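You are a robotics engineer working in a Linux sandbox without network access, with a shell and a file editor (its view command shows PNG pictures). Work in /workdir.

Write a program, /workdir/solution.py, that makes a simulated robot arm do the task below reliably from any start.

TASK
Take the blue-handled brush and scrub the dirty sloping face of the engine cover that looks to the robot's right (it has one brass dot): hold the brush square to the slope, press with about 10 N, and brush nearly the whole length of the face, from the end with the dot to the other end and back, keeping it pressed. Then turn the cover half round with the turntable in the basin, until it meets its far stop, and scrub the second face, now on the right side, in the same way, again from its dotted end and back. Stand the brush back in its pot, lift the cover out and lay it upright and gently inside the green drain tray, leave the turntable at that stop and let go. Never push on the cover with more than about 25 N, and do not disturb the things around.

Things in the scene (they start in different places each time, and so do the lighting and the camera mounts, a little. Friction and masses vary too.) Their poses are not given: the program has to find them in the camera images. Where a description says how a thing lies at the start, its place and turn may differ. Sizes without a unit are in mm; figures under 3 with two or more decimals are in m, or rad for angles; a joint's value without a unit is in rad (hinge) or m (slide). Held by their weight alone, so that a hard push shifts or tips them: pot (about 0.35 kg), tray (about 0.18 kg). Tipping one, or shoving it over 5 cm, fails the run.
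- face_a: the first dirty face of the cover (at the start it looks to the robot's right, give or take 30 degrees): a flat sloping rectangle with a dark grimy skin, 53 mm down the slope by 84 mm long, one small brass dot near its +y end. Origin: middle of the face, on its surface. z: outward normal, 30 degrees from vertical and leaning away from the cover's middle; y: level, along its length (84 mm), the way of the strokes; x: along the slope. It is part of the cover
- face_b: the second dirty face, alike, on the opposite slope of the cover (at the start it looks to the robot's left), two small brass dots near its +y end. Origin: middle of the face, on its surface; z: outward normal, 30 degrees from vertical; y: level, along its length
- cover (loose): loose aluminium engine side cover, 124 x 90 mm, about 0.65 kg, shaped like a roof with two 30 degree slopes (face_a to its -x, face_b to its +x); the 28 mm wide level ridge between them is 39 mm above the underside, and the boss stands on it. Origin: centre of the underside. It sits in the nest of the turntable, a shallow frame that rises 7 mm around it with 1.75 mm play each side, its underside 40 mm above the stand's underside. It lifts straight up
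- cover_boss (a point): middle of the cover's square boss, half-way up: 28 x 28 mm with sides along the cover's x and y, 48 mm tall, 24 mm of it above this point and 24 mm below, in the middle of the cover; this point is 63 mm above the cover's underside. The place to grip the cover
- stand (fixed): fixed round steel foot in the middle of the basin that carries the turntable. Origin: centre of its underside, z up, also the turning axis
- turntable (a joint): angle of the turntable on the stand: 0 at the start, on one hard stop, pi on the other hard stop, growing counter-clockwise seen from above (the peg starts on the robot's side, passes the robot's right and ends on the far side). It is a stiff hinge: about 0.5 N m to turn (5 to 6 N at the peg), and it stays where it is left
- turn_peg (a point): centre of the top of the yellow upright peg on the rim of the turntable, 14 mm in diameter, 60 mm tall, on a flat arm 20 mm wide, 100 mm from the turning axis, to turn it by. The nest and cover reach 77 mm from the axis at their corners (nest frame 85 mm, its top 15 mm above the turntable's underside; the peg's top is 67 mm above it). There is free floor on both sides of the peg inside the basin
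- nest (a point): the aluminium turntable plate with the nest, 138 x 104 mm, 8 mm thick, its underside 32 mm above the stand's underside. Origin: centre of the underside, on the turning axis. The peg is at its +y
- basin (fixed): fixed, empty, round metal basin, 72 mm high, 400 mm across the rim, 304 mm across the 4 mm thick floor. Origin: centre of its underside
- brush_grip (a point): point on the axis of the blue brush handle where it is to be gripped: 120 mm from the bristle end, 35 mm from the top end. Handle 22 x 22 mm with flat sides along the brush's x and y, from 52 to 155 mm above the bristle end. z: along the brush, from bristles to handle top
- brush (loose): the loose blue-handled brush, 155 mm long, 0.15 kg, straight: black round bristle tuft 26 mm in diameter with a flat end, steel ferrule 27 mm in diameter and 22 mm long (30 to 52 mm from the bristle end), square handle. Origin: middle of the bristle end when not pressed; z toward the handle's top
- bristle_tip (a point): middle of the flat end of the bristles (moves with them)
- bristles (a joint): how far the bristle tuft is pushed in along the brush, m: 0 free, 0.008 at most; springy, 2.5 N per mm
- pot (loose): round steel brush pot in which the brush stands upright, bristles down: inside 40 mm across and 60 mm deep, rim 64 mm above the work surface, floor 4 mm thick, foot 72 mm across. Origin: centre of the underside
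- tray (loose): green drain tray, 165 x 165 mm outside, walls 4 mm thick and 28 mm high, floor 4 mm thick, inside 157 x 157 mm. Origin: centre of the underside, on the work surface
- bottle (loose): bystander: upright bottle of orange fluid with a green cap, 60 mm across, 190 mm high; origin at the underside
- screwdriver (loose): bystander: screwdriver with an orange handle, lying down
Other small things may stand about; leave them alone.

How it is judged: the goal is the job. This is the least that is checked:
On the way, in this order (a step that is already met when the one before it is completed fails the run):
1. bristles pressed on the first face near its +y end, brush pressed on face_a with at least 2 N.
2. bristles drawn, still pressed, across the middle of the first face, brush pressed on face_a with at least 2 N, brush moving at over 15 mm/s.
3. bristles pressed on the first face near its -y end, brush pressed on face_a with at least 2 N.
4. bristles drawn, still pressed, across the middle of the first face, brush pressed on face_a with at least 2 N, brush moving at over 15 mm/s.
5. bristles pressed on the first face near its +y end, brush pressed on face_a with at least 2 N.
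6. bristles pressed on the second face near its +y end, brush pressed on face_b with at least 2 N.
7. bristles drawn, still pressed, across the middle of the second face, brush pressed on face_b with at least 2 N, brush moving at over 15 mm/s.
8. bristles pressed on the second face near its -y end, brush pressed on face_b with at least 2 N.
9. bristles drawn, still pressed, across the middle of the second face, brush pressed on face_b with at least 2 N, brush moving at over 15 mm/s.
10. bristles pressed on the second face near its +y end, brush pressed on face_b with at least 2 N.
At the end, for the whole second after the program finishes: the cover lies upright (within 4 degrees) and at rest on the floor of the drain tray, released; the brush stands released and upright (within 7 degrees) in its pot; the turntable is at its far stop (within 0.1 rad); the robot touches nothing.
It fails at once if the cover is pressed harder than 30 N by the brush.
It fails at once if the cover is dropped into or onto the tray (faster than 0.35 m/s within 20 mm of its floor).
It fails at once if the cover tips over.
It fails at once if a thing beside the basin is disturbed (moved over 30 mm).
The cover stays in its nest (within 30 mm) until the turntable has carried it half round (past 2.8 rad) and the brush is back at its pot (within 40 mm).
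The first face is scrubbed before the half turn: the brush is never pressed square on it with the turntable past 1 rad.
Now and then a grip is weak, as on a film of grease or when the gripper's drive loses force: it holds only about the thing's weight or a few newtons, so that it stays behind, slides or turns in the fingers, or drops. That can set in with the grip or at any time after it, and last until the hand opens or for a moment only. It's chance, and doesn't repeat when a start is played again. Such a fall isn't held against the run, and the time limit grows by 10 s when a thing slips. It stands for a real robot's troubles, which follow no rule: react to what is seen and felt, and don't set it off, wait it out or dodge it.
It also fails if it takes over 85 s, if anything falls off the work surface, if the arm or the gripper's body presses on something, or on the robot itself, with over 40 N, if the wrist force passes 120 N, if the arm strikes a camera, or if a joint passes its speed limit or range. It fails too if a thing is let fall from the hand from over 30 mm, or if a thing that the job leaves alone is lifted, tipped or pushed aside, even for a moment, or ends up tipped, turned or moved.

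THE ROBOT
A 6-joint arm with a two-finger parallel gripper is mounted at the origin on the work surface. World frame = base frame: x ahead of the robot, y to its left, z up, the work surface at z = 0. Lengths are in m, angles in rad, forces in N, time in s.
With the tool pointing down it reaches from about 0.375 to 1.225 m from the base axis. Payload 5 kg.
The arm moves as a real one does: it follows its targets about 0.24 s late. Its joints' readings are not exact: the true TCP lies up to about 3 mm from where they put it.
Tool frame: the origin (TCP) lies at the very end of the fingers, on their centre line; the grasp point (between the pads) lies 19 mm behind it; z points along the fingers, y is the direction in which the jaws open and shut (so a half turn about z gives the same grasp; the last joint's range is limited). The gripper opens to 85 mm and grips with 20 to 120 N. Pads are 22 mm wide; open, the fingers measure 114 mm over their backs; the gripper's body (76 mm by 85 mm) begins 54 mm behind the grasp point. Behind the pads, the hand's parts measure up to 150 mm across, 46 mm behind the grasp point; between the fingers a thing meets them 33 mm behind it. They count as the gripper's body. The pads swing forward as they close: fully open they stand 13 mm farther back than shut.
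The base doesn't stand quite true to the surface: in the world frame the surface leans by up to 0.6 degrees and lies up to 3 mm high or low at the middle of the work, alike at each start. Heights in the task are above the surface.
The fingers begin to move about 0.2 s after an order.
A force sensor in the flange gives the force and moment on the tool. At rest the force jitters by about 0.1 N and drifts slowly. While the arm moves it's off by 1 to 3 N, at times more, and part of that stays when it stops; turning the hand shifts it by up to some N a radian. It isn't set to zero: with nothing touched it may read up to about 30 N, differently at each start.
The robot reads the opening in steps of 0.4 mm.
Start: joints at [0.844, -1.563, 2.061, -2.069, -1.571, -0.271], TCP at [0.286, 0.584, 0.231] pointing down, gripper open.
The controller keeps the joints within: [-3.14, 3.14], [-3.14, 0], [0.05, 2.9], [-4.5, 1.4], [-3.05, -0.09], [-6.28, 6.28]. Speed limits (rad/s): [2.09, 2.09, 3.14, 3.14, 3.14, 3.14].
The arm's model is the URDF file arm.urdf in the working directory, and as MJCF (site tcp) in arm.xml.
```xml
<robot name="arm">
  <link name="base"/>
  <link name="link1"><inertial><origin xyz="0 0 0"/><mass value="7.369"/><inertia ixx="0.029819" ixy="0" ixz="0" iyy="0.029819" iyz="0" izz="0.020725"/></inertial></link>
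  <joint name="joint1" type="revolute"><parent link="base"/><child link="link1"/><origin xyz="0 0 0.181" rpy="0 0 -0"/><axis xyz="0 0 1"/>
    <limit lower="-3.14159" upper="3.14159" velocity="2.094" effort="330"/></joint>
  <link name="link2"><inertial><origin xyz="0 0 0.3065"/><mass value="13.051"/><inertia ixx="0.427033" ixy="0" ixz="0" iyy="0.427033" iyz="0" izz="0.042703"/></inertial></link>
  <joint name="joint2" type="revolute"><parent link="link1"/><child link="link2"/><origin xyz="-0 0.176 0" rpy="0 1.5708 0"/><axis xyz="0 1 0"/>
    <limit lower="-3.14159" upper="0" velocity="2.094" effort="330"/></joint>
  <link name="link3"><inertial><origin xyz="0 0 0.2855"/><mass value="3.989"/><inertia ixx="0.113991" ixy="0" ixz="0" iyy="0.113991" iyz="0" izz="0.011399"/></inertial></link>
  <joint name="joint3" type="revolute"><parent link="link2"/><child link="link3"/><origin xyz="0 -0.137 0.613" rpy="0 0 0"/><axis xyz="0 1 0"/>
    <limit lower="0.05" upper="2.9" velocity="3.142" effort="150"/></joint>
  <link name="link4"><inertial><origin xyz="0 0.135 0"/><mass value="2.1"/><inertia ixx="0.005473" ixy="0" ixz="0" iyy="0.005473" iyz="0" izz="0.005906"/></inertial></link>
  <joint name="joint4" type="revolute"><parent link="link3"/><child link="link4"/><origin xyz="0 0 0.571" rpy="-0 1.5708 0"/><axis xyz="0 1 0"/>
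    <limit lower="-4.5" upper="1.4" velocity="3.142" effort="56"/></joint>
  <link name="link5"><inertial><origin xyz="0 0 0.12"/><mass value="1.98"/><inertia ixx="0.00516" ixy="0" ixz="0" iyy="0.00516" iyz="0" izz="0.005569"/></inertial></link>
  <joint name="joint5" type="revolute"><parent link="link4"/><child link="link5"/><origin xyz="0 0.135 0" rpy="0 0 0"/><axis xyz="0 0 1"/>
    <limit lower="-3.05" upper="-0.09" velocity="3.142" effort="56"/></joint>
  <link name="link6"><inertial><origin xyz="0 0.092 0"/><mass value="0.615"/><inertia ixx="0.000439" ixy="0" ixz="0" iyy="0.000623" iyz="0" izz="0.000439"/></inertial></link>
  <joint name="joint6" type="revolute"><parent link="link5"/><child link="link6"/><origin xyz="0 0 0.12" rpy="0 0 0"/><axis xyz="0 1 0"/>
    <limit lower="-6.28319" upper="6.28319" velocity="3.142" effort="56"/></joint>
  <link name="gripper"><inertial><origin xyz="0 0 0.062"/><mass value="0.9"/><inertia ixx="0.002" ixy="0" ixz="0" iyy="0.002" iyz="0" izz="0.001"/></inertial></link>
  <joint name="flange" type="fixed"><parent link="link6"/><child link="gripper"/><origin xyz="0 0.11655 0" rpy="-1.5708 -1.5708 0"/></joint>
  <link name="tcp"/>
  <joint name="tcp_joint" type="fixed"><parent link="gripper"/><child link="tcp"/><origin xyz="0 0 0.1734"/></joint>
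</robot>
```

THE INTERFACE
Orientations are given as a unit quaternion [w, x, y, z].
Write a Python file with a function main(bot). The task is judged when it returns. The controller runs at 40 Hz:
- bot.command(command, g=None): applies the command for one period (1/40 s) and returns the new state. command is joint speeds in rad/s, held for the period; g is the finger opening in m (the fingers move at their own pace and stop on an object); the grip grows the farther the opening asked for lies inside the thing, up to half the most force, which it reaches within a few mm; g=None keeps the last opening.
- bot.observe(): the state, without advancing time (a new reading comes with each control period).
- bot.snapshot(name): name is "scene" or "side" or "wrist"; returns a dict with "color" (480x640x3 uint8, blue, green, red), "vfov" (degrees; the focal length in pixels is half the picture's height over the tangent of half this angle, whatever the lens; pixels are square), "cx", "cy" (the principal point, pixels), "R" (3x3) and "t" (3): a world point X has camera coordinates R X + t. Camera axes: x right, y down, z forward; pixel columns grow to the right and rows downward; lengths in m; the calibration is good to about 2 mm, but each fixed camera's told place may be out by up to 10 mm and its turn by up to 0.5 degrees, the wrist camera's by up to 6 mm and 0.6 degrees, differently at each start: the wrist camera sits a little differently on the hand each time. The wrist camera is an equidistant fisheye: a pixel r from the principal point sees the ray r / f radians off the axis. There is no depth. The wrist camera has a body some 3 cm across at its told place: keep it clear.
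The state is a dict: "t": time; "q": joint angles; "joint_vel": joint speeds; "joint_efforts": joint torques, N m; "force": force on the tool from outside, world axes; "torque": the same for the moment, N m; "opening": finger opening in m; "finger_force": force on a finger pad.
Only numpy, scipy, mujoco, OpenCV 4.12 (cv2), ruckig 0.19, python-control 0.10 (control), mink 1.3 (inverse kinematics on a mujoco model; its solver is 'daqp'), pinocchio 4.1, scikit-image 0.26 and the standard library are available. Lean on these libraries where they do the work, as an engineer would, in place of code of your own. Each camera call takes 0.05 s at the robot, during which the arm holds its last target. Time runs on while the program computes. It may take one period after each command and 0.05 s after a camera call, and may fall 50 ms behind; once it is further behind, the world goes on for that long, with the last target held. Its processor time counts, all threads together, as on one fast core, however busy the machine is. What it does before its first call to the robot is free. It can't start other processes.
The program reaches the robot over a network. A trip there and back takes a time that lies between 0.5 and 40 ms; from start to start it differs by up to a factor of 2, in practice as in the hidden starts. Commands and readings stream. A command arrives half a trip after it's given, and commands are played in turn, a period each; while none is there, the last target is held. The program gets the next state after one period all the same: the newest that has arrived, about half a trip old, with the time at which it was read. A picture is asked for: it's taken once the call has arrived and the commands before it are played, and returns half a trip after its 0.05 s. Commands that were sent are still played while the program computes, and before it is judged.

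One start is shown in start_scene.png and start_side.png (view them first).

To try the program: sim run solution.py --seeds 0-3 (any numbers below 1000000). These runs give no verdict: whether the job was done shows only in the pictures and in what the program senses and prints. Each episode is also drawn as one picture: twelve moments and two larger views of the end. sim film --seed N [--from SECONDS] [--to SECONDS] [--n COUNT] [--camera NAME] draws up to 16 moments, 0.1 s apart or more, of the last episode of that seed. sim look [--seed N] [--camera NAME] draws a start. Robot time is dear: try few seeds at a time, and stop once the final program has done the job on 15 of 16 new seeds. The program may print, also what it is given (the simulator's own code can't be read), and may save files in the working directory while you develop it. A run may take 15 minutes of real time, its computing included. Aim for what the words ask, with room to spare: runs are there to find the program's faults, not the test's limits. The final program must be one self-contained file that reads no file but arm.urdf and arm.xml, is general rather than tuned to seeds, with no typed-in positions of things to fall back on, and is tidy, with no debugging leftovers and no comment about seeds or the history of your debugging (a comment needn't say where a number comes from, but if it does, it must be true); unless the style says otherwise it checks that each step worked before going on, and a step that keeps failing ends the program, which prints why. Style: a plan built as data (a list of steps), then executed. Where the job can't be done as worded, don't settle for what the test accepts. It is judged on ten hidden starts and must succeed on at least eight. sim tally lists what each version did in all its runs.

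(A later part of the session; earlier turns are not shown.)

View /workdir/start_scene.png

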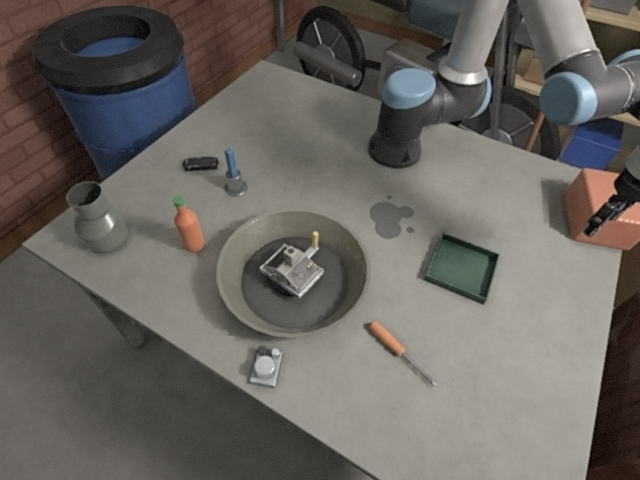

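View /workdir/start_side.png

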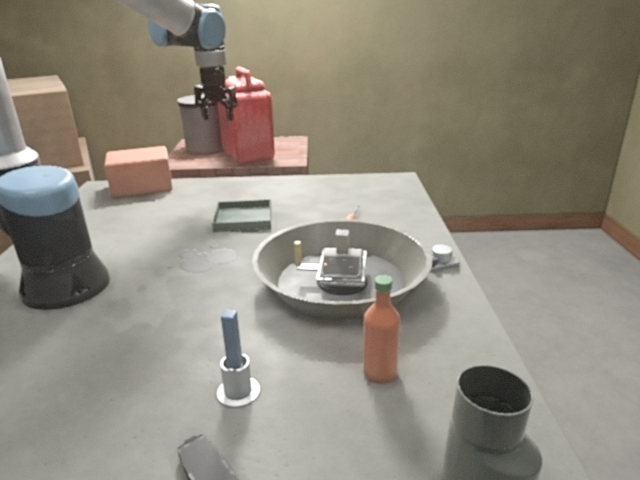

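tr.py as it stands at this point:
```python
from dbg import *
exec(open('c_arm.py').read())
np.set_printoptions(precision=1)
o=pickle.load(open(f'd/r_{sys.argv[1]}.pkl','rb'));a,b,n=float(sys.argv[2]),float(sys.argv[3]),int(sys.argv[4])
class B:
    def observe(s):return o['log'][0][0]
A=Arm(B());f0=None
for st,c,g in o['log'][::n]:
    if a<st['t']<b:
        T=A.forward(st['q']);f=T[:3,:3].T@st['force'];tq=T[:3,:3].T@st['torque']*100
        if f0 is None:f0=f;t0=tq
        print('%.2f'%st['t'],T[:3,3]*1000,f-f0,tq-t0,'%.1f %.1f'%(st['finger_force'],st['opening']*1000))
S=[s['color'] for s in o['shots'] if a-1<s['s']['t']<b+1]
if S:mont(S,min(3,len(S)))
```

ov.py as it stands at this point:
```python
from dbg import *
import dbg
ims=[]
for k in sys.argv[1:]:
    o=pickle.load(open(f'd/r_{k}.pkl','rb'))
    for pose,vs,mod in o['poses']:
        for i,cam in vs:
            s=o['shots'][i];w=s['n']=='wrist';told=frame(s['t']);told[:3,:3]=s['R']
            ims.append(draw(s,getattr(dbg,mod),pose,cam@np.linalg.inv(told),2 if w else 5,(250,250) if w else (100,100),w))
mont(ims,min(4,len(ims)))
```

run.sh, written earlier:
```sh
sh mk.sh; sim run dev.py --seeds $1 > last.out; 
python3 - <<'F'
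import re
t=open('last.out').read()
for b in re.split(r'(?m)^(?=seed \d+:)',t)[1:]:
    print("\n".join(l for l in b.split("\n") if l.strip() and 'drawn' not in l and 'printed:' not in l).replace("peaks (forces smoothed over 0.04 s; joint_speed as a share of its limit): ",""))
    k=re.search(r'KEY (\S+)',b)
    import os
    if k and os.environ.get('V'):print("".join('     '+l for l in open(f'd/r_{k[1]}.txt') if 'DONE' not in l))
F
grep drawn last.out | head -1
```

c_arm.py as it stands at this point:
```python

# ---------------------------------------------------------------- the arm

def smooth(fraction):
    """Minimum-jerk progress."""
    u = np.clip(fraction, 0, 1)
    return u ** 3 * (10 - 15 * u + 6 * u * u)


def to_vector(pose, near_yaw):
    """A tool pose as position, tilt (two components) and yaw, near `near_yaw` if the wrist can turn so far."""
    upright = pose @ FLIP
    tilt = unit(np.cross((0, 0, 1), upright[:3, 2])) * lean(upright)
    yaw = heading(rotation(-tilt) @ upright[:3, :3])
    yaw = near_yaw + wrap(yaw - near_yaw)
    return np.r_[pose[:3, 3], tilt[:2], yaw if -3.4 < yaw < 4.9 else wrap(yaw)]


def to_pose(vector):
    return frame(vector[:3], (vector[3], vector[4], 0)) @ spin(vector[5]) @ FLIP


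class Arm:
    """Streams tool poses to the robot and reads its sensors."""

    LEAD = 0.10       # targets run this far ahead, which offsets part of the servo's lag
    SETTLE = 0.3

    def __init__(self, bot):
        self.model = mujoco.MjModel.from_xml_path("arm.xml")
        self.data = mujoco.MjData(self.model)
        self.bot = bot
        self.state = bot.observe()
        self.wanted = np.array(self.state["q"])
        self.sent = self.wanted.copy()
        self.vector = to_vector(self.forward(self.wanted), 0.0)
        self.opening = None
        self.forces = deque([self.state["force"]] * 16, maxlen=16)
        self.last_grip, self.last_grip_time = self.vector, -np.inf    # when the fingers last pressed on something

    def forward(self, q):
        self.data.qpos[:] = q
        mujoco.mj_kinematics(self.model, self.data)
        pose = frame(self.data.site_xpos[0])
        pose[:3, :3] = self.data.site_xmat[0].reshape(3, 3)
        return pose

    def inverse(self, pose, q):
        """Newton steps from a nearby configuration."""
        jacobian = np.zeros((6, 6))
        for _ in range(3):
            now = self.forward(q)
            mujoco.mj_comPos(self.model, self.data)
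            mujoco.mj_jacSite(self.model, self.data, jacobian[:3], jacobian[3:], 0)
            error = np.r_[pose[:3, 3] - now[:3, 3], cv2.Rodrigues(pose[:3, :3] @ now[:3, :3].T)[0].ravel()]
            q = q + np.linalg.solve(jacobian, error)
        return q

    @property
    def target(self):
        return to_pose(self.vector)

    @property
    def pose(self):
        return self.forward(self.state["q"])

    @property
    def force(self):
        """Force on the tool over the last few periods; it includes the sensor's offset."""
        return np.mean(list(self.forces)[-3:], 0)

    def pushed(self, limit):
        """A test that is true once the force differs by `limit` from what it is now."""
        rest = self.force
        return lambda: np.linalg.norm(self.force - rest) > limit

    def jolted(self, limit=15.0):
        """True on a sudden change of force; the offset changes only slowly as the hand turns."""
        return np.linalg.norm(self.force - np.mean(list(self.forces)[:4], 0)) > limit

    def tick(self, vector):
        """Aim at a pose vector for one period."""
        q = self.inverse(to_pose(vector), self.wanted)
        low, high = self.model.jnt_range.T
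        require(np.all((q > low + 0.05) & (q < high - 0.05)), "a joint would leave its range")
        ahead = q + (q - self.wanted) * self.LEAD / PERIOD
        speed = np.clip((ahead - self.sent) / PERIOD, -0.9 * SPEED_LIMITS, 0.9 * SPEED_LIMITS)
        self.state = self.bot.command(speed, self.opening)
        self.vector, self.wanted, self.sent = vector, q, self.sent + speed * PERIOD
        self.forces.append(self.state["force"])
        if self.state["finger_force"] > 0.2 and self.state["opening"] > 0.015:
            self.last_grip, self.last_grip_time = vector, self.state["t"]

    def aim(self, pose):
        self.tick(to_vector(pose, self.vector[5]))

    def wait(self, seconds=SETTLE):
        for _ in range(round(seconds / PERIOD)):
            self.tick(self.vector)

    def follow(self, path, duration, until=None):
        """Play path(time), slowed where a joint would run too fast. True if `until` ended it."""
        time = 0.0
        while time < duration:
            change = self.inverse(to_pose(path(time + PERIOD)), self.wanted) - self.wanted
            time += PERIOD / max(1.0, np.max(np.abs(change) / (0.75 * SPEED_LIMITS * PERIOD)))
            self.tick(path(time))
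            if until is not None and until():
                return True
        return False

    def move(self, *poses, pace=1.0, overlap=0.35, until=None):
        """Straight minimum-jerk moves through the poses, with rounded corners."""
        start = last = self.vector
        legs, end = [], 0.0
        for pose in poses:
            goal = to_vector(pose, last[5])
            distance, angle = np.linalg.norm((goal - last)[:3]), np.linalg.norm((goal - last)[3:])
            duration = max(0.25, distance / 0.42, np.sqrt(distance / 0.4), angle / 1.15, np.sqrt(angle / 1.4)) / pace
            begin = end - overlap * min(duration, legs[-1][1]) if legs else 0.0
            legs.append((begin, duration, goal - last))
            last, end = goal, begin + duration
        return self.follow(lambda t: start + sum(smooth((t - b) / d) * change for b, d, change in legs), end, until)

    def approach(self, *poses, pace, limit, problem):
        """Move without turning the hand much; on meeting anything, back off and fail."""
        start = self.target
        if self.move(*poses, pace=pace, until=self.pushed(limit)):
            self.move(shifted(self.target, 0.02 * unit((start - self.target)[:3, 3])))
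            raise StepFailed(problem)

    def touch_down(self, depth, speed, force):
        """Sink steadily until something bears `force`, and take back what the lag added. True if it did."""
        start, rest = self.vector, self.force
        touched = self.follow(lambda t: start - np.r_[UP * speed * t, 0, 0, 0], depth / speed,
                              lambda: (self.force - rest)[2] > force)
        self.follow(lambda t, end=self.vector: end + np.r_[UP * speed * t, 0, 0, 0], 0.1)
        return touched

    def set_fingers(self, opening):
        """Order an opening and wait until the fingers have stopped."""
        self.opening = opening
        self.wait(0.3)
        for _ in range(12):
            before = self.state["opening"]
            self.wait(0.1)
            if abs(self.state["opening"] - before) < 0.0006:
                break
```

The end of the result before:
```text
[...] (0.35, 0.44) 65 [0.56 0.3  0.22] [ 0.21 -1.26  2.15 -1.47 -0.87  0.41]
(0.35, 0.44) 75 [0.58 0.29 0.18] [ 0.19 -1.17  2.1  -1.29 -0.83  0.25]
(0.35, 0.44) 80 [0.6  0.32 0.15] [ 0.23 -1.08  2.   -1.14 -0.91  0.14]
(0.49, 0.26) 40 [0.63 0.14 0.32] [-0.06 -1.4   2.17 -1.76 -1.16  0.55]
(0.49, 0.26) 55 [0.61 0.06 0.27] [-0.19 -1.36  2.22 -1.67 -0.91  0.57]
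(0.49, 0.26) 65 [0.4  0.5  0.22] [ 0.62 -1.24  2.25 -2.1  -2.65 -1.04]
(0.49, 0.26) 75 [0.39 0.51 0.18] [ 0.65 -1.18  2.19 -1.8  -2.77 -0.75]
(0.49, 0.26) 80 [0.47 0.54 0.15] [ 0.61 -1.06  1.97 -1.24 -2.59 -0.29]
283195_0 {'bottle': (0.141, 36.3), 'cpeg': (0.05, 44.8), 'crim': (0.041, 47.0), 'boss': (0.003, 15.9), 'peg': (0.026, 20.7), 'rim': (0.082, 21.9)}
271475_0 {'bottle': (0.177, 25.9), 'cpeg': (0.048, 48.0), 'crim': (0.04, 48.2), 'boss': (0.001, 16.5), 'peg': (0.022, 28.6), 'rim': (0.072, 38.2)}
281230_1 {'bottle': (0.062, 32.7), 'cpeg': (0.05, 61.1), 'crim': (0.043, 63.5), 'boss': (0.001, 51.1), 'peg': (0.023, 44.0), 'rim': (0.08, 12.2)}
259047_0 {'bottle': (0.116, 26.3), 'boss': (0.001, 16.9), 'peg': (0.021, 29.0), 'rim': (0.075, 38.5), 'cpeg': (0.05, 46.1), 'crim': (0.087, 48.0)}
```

```bash
cd /workdir; sed -i 's/-3.4 < yaw < 4.9/-3.4 < yaw < 4.3/' c_arm.py; echo '{}' > inj.json; sh run.sh 100-111
```

```text
seed 100: ran (54.93 s, 0.12 s of it while the program computed)
  {'wrist_N': 18.67, 'joint_speed': 0.75}
    53.2 s: the job is done
    KEY 228516_0
seed 101: ran (56.06 s, 0.1 s of it while the program computed)
  {'wrist_N': 16.66, 'joint_speed': 0.75}
    54.4 s: the job is done
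    KEY 292706_0
seed 102: ran (53.4 s, 0.1 s of it while the program computed)
  {'wrist_N': 16.73, 'joint_speed': 0.75}
    51.7 s: the job is done
    KEY 247340_0
seed 103: ran (68.16 s, 0.32 s of it while the program computed)
  {'wrist_N': 16.28, 'joint_speed': 0.75}
    11.7 s: could not take the brush: the grip on the brush is weak
    66.5 s: the job is done
    WEAK (11.2, 27.195030748844147) (16.7, 26.065794825553894)
    KEY 265860_0
seed 104: ran (55.08 s, 0.14 s of it while the program computed)
  {'wrist_N': 17.75, 'joint_speed': 0.75}
    53.4 s: the job is done
    KEY 289325_0
seed 105: ran (56.56 s, 0.13 s of it while the program computed)
  {'wrist_N': 17.08, 'joint_speed': 0.75}
    54.9 s: the job is done
    KEY 305388_0
seed 106: ran (73.86 s, 1.72 s of it while the program computed)
  {'wrist_N': 17.56, 'joint_speed': 0.75}
    11.2 s: could not take the brush: the grip on the brush is weak
    59.3 s: could not take the cover: the cover did not come up with the hand
    72.2 s: the job is done
    WEAK (11.2, 24.880057275295258) (58.2, 38.99960696697235)
    KEY 294024_0
seed 107: ran (54.76 s, 0.16 s of it while the program computed)
  {'wrist_N': 16.88, 'joint_speed': 0.75}
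    53.1 s: the job is done
    KEY 297856_0
seed 108: ran (67.91 s, 0.42 s of it while the program computed)
  {'wrist_N': 16.57, 'joint_speed': 0.75}
    11.4 s: could not take the brush: the grip on the brush is weak
    66.2 s: the job is done
    WEAK (11.0, 28.13603013753891) (16.6, 27.208027839660645)
    KEY 301294_0
seed 109: ran (56.93 s, 0.17 s of it while the program computed)
  {'wrist_N': 18.12, 'joint_speed': 0.75}
    55.2 s: the job is done
    KEY 299800_0
seed 110: ran (62.32 s, 1.59 s of it while the program computed)
  {'wrist_N': 16.62, 'joint_speed': 0.74}
    47.5 s: could not take the cover: the cover did not come up with the hand
    60.6 s: the job is done
    WEAK (44.9, 33.78135144710541) (46.4, 33.574578166007996)
    KEY 267104_0
seed 111: ran (57.53 s, 0.07 s of it while the program computed)
  {'wrist_N': 17.36, 'joint_speed': 0.75}
    55.9 s: the job is done
    KEY 308450_0
12 run
seed 100 drawn, picture: /workdir/pics/film_49_100.png
```

```bash
cd /workdir; for k in 265860_0 294024_0 301294_0 267104_0; do echo == $k; grep -v -e DONE -e angle -e ' end ' d/r_$k.txt; done; python3 tr.py 294024_0 9.8 13 3|cut -c1-90; python3 tr.py 267104_0 44 47.5 4 | cut -c1-90; python3 ov.py 265860_0 301294_0 267104_0 294024_0
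```

View /workdir/m.png

```text
== 265860_0
0.0 bottle [ 0.73 -0.29  0.  ]
4.1 turntable [530.5 -99.6  43.    0.2  -0.4 107.2] s=0.93 m=[ 2.6  2.6  0.8 -0.1  0.  -0. ]
6.2 tray [ 550.4 -397.9   -0.8    0.    -0.     5.2] s=0.97
8.4 brush1 [529.8 369.1   4.   -0.   -0.  -22.7] s=0.82
9.5 brush2 [530.  368.9   3.2  -0.1  -0.2  65.4] s=0.82
9.5 pot [532.1 367.7   3.2   0.    0.    0. ] s=0.43
11.0 grip 0.02138 62.21
11.7 FAIL take the brush the grip on the brush is weak
13.5 fixed side [-16.29  -4.58  -0.04]
13.5 fixed scene [-9.51 -4.41  0.18]
13.8 held [ 0.8  0.   7.1  0.1  0.4 -0. ] s=0.49
16.7 stood 0.0065
18.7 brush1 [532.7 366.4   3.2   0.   -0.  107.4] s=0.95
19.6 brush2 [535.3 368.7   2.5  -0.4  -1.6 107. ] s=0.87
19.6 pot [532.3 367.4   3.2   0.    0.    0. ] s=0.44
21.1 grip 0.02138 62.42
30.5 scrub 0.009581 8.739 9.849 11.21
39.3 turn 3.193 6.583
48.8 scrub 0.009745 8.851 9.909 10.67
53.4 stood -0.001
54.9 standing [535.6 368.8   3.2  -0.5  -1.7 108.2] s=0.84
57.2 cover [528.  -98.2  43.    0.7   0.4 -72.6] s=0.95
58.8 grip 0.02738 60.53
59.6 heldcover [-0.2  1.  -0.7  0.3  0.   0. ] s=0.69
62.1 tray2 [ 547.9 -395.8   -1.7    0.    -0.1    5.2] s=0.72
62.1 heldcover [-0.3  0.9 -0.5  0.1  0.   0. ] s=0.64
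65.1 laid -0.000875 True
66.5 lying [ 547.3 -395.6    1.     0.4   -0.6   95.2] s=0.89
== 294024_0
0.0 bottle [ 0.71 -0.27  0.  ]
3.8 turntable [682.3  88.2  45.9   0.4  -0.4  86.9] s=0.95 m=[ 0.6 -0.  -0.1  0.1 -0.2 -0. ]
6.0 tray [ 464.  -333.7   -0.4    0.    -0.     6.5] s=0.97
8.1 brush1 [488.4 402.6   4.    0.    0.  -33.4] s=0.93
9.1 brush2 [488.2 402.2   6.4  -0.1   0.1  57.3] s=0.78
9.1 pot [489.2 404.5   6.4   0.    0.    0. ] s=0.76
10.6 grip 0.02138 62.48
11.2 FAIL take the brush the grip on the brush is weak
12.9 fixed side [-1.79 22.16  0.05]
12.9 fixed scene [-1.   -5.76  0.08]
13.2 held [-4.6 -0.1 -1.5  0.2  5.9 -0.1] s=0.56
16.2 stood 0.0045
18.2 brush1 [490.1 408.5   6.3  -0.    0.   89.9] s=0.88
19.0 brush2 [490.4 408.3   6.   -0.1  -0.1  89.7] s=0.69
19.0 pot [489.4 404.5   6.4   0.    0.    0. ] s=0.67
20.6 grip 0.02138 62.29
29.3 scrub 0.007093 8.493 9.633 10.67
38.0 turn 3.186 7.281
46.9 scrub 0.007071 7.633 9.551 11.09
51.3 stood -0.00075
52.6 standing [489.3 404.2   6.    0.3   0.2  87.6] s=0.81
54.9 cover [680.5  90.1  45.8   0.4   0.3 -93.1] s=0.95
56.5 grip 0.02738 60.65
57.3 heldcover [  0.2   0.4 -11.6   0.    0.1   0. ] s=0.67
59.3 FAIL take the cover the cover did not come up with the hand
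61.7 dropped [681.   90.1  45.6   0.3  -0.4  86.9] s=0.96
63.5 cover [680.6  90.2  45.9   0.3  -0.4  86.9] s=0.92
65.1 grip 0.02738 60.51
65.9 heldcover [ 0.4  0.7 -0.6  0.1  0.1  0. ] s=0.65
68.8 tray2 [ 462.5 -333.    -3.9    0.    -0.1    6.9] s=0.62
68.8 heldcover [ 0.4  0.7 -0.7  0.   0.1  0. ] s=0.64
70.8 laid 0.003875 True
72.2 lying [ 462.2 -332.8    3.8    0.1   -0.3   96.8] s=0.91
== 301294_0
0.0 bottle [ 0.7  -0.33  0.  ]
4.0 turntable [611.3 -84.9  40.5   0.3  -0.5  80.9] s=0.95 m=[-0.4  3.9  1.3 -0.  -0.  -0. ]
6.1 tray [ 531.6 -464.1   -1.     0.    -0.    12. ] s=1.00
8.4 brush1 [319.6 339.1   3.9   0.   -0.   -9.2] s=0.93
9.2 brush2 [319.4 339.1   2.3   0.    0.1  81.1] s=0.78
9.2 pot [319.1 342.7   2.3   0.    0.    0. ] s=0.67
10.7 grip 0.02138 62.43
11.4 FAIL take the brush the grip on the brush is weak
13.0 fixed side [ 5.26 -5.8   0.08]
13.0 fixed scene [  6.13 -12.64   0.01]
13.3 held [ 0.4  0.   2.4 -0.   0.1 -0. ] s=0.57
16.6 stood 0.002
18.7 brush1 [319.7 342.    2.3   0.   -0.   81.6] s=0.93
19.5 brush2 [319.2 341.8   1.9  -0.    0.1  82.1] s=0.82
19.5 pot [319.1 342.6   2.3   0.    0.    0. ] s=0.63
21.0 grip 0.02138 62.42
30.4 scrub 0.00782 8.836 9.833 11.12
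39.0 turn 3.179 6.575
48.2 scrub 0.007914 7.499 9.639 10.69
52.9 stood -0.0005
54.3 standing [320.1 343.2   2.    0.2  -0.4  80.8] s=0.81
56.6 cover [609.7 -82.8  40.2   0.4   0.6 -99. ] s=0.93
58.2 grip 0.02738 61
59.0 heldcover [-0.4  0.5 -0.8 -0.1  0.1 -0. ] s=0.67
61.6 tray2 [ 527.7 -465.    -3.5    0.    -0.1   11.9] s=0.69
61.6 heldcover [-0.3  0.5 -0.7  0.   0.  -0. ] s=0.66
64.9 laid -0.002 True
66.2 lying [ 527.1 -464.9   -2.3    0.5   -0.4  101.8] s=0.89
== 267104_0
0.0 bottle [ 0.74 -0.25  0.  ]
3.5 turntable [531.6  94.8  48.2   0.4  -0.6  89. ] s=0.94 m=[-0.1  3.3  0.7  0.1 -0.  -0. ]
5.5 tray [345.  358.9  -0.    0.   -0.   -3.8] s=1.00
7.4 brush1 [ 517.2 -238.3    4.1   -0.    -0.    -8. ] s=0.90
8.2 brush2 [ 516.5 -237.8    2.6    0.3    0.    83.1] s=0.83
8.2 pot [ 514.7 -237.4    2.5    0.     0.     0. ] s=0.63
9.7 grip 0.02138 62.58
18.1 scrub 0.007211 8.603 9.645 10.57
26.7 turn 3.179 6.14
35.6 scrub 0.007095 6.871 9.57 10.74
39.6 stood -0.0005
40.9 standing [ 516.9 -235.8    2.4    0.3   -1.5   88.7] s=0.74
43.1 cover [529.4  96.3  47.8   0.3   0.5 -91. ] s=0.94
44.7 grip 0.02738 60.69
45.5 heldcover [  0.    0.3 -12.3   0.1   0.   -0.1] s=0.76
47.5 FAIL take the cover the cover did not come up with the hand
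49.9 dropped [529.5  96.3  47.6   0.6  -0.2  89.1] s=0.95
51.9 cover [529.4  96.2  47.8   0.6  -0.3  89.1] s=0.90
53.5 grip 0.02738 60.71
54.2 heldcover [-0.   0.5 -0.7 -0.   0.1 -0.1] s=0.70
56.7 tray2 [345.1 359.6   6.1   0.1   0.1  -3.7] s=0.82
56.7 heldcover [-0.   0.3 -0.6 -0.2  0.1 -0.1] s=0.70
59.3 laid 0.000875 True
60.6 lying [344.4 359.9  10.2   0.8  -0.2  86.2] s=0.91
9.84 [488.4 402.4 117.7] [0. 0. 0.] [0. 0. 0.] 0.0 60.0
9.92 [488.1 402.3 111.3] [-0.3 -0.2 -0.8] [-0.3 -1.7 -2.1] 0.0 60.0
9.99 [488.1 402.3 108.8] [-0.3 -0.7 -1.5] [-1.6 -0.7 -1. ] 0.0 60.0
10.07 [488.3 402.4 107.9] [-0.2 -0.5 -1.8] [-1.   0.1 -1.2] 0.0 60.0
10.14 [488.3 402.4 107.6] [-0.2 -0.4 -1.9] [-0.9 -0.9 -0.9] 0.0 60.0
10.22 [488.3 402.4 107.5] [ 0.  -0.4 -1.8] [-0.6 -0.5 -1.7] 0.0 56.6
10.29 [488.3 402.4 107.4] [-0.1 -0.5 -1.7] [-1.6 -0.3 -2.2] 0.0 45.8
10.37 [488.4 402.4 107.4] [-0.2 -0.4 -1.8] [-1.6 -1.6 -1.6] 0.0 34.1
10.44 [488.4 402.4 107.4] [-0.8 -3.2 -2.2] [ 63.6 -17.9  -0.8] 0.7 22.9
10.52 [488.3 402.4 107.4] [-0.6 -0.6 -2.7] [ 5.7 -7.6 -2.6] 62.5 21.4
10.59 [488.4 402.5 107.4] [-0.5 -0.6 -2.4] [ 5.1 -7.7 -1.6] 62.5 21.4
10.67 [488.3 402.4 107.4] [-0.2 -0.4 -2.2] [ 0.4 -2.2 -0.6] 62.5 21.4
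10.74 [488.2 402.3 108.8] [-0.1  0.   1.6] [-1.   1.3 -2.9] 62.3 21.4
10.82 [487.9 402.2 114.7] [-1.4 -0.2  1.3] [ 0.4 -0.7 -1.3] 62.3 21.4
10.89 [488.2 402.4 123.3] [-1.1 -0.6 -0.9] [-0.1 -0.1 -1.1] 62.3 21.4
10.97 [488.6 402.6 129.1] [-0.6 -0.6 -1.2] [ 0.1  1.9 -0.6] 62.3 21.4
11.04 [488.4 402.5 131.1] [-0.6 -0.7 -0.6] [-1.   1.2  0.1] 62.3 21.4
11.12 [488.4 402.5 131.8] [-0.6 -2.2 -0.5] [29.6 -2.9 -0.5] 62.4 21.4
11.19 [488.3 402.5 132. ] [-0.3 -0.7 -0.3] [-1.4  1.3  0.4] 24.9 21.8
11.33 [488.3 402.4 132.2] [-0.5 -0.8 -0.1] [ 0.5  1.  -0.8] 12.7 21.8
11.41 [488.2 402.4 132.4] [-0.4 -0.8  0.6] [-0.4  1.1 -1.8] 65.3 21.4
11.48 [488.1 402.3 134.4] [ 0.  -0.6  1.4] [-0.3  1.4 -1.7] 65.3 21.4
11.56 [488.  402.3 140.5] [-0.4 -1.2  1.5] [ 0.7  1.2 -0.6] 65.3 21.4
11.63 [488.  402.3 151.9] [ 0.5 -1.8  2.1] [ 0.7 -0.3 -0.6] 65.3 21.4
11.71 [488.1 402.3 168.9] [ 0.7 -1.3  1.5] [ 0.2  0.3 -0.2] 65.3 21.4
11.78 [488.4 402.5 190. ] [-0.  -0.8  1.5] [-0.1  1.8 -1.8] 65.3 21.4
11.86 [488.6 402.6 213.4] [-1.4 -1.8 -0. ] [ 0.2  0.8 -1.4] 65.3 21.4
11.93 [488.9 402.7 236.4] [-0.3 -0.8 -0.6] [-0.2  2.7 -1.2] 65.3 21.4
12.01 [489.  402.9 256.7] [-0.1 -2.  -1.8] [ 0.6 -0.   0.2] 65.3 21.4
12.08 [489.1 403.  272.3] [-0.9 -2.  -1. ] [ 1.   0.7 -0.2] 65.4 21.4
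12.16 [489.  403.2 282.3] [-0.8 -1.  -1.6] [ 0.5 -0.7 -0. ] 65.4 21.4
12.23 [489.  403.4 287.1] [-0.8 -1.1 -1.7] [ 1.4 -0.5  1.4] 65.5 21.4
12.31 [488.9 403.6 288.8] [-1.2 -2.5  0.3] [ 2.1 -1.3  2.2] 65.6 21.4
12.38 [489.  403.9 289.4] [-0.9 -2.3  0.2] [ 3.2 -1.1  3.1] 65.6 21.4
12.46 [489.1 404.2 288.9] [-1.8 -3.1 -0.8] [ 3.2 -1.   4.2] 65.6 21.4
12.53 [489.4 404.4 285.1] [-1.6 -3.3 -2.1] [ 3.1 -0.3  4.5] 65.6 21.4
12.61 [489.5 404.6 276.1] [-2.2 -3.7 -1.5] [ 2.  -2.9  5.3] 65.6 21.4
12.68 [489.6 404.6 262.7] [-1.5 -3.2 -1.6] [ 2.8 -2.4  5. ] 65.6 21.4
12.76 [489.4 404.6 247.3] [-1.3 -3.  -1. ] [ 2.8 -1.9  6.2] 65.6 21.4
12.83 [489.2 404.5 233.3] [-1.6 -3.4  0. ] [ 2.7 -3.6  6.5] 65.6 21.4
12.91 [489.  404.4 223.7] [-0.8 -3.7  1. ] [ 2.7 -2.8  5.4] 65.6 21.4
12.98 [488.9 404.4 218.8] [-1.8 -3.1  0.5] [ 3.3 -2.9  5.3] 65.6 21.4
44.02 [529.5  95.7 101.7] [0. 0. 0.] [0. 0. 0.] 0.0 60.0
44.12 [529.2  95.8  95.9] [ 0.3  1.  -0.3] [-0.1  0.7  1.6] 0.0 60.0
44.22 [529.4  95.9  94.5] [ 0.4  1.3 -1.2] [1.4 1.1 1.6] 0.0 60.0
44.32 [529.4  95.8  94. ] [ 0.4  1.1 -1. ] [ 1.3 -1.   0.5] 0.0 60.0
44.42 [529.4  95.8  93.9] [ 0.4  0.9 -0.9] [-0.  -1.1  1.4] 0.0 49.1
44.52 [529.4  95.8  93.9] [ 0.7  0.9 -1. ] [0.9 0.5 1.3] 0.0 34.1
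44.62 [529.6  95.8  94. ] [ 0.4  0.6 -3.7] [17.   1.8 -2.1] 60.7 27.4
44.72 [529.6  95.8  94. ] [ 0.8  0.5 -3.5] [14.9 10.7 -1. ] 60.7 27.4
44.82 [529.6  95.8  94. ] [ 0.3  0.5 -2.9] [14.6  2.9 -1.3] 60.7 27.4
44.92 [529.3  95.8  94.2] [-0.5 -0.3  2.5] [ 33.7 -15.2  -2.7] 34.2 27.8
45.02 [529.2  95.8  96.3] [ 0.2 -0.9  2.4] [46.6 -0.8 -3.2] 31.8 27.8
45.12 [529.2  95.8 100. ] [ 1.1 -1.2  2. ] [53.7  0.8 -2.3] 27.8 27.8
45.22 [529.4  95.8 103.5] [ 0.8 -1.3  1.3] [60.2  0.7 -2.9] 24.6 27.8
45.32 [529.4  95.8 105.1] [ 0.3 -1.4  2.2] [59.7 -6.3 -2.5] 32.7 27.4
45.42 [529.3  95.7 105.5] [-0.  -1.4  2.1] [ 63.9 -15.9  -2.9] 33.2 27.4
45.52 [529.3  95.7 105.6] [-0.  -1.3  2.1] [ 63.2 -15.7  -2.8] 33.2 27.4
45.68 [529.3  95.7 105.7] [-0.2 -1.4  2.3] [ 62.8 -13.9  -0.7] 33.2 27.4
45.78 [529.3  95.7 105.6] [ 2.6 -0.8 -3.3] [50.9 58.7 -4.3] 33.8 27.4
45.88 [529.6  95.8 105.2] [ 1.  -0.4 -4.7] [33.2 18.1 -1.8] 34.4 27.4
45.98 [529.8  95.7 103.8] [ 0.5 -0.1 -5.1] [25.1  1.4 -3. ] 36.1 27.4
46.08 [529.8  95.8 101.6] [-0.1  0.5 -6.1] [14.4  1.1 -2.6] 39.1 27.4
46.18 [529.8  95.8  99.1] [ 0.7  0.9 -5.6] [ 5.1  0.6 -2.8] 42.8 27.4
46.28 [529.8  95.8  96.8] [ 0.6  0.9 -4.5] [ 2.2 -4.  -2.5] 35.0 27.8
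46.38 [529.7  95.8  95.1] [ 0.3  1.  -4.6] [-1.1 -1.1 -3.7] 33.6 27.8
46.48 [529.7  95.8  94.4] [ 0.2  1.  -4.6] [-3.6  0.5 -4.5] 33.6 27.8
46.58 [529.7  95.8  94.2] [ 0.5  1.  -5.1] [-3.4  3.5 -4.2] 33.6 27.8
46.68 [529.6  95.8  94. ] [ 0.5  0.8 -1.6] [-2.   0.7  0.8] 0.0 31.1
46.78 [529.4  95.8  93.9] [ 0.2  0.5 -1.4] [-1.5  1.3  1.3] 0.0 45.8
46.88 [529.5  95.8  93.8] [ 0.5  0.6 -1.6] [-0.4  0.7  1.9] 0.0 59.3
46.98 [529.5  95.9  93.9] [ 0.2  0.9 -1.6] [-0.1  0.3  0.2] 0.0 60.0
47.08 [529.5  95.8  93.8] [ 0.2  0.6 -1.4] [-1.5  1.4  1. ] 0.0 60.0
47.18 [529.3  95.8  94.6] [-0.2  0.5  0.4] [-0.6 -0.8  2. ] 0.0 60.0
47.28 [528.9  95.7 105. ] [-0.1  1.4  1.5] [2.2 1.1 2.5] 0.0 60.0
47.38 [529.4  95.5 129.5] [-0.   0.2 -0.6] [ 2.6 -1.   1.7] 0.0 60.0
47.48 [530.3  95.2 154.2] [ 1.4 -0.1 -3. ] [ 0.9 -1.8  1.1] 0.0 60.0
```

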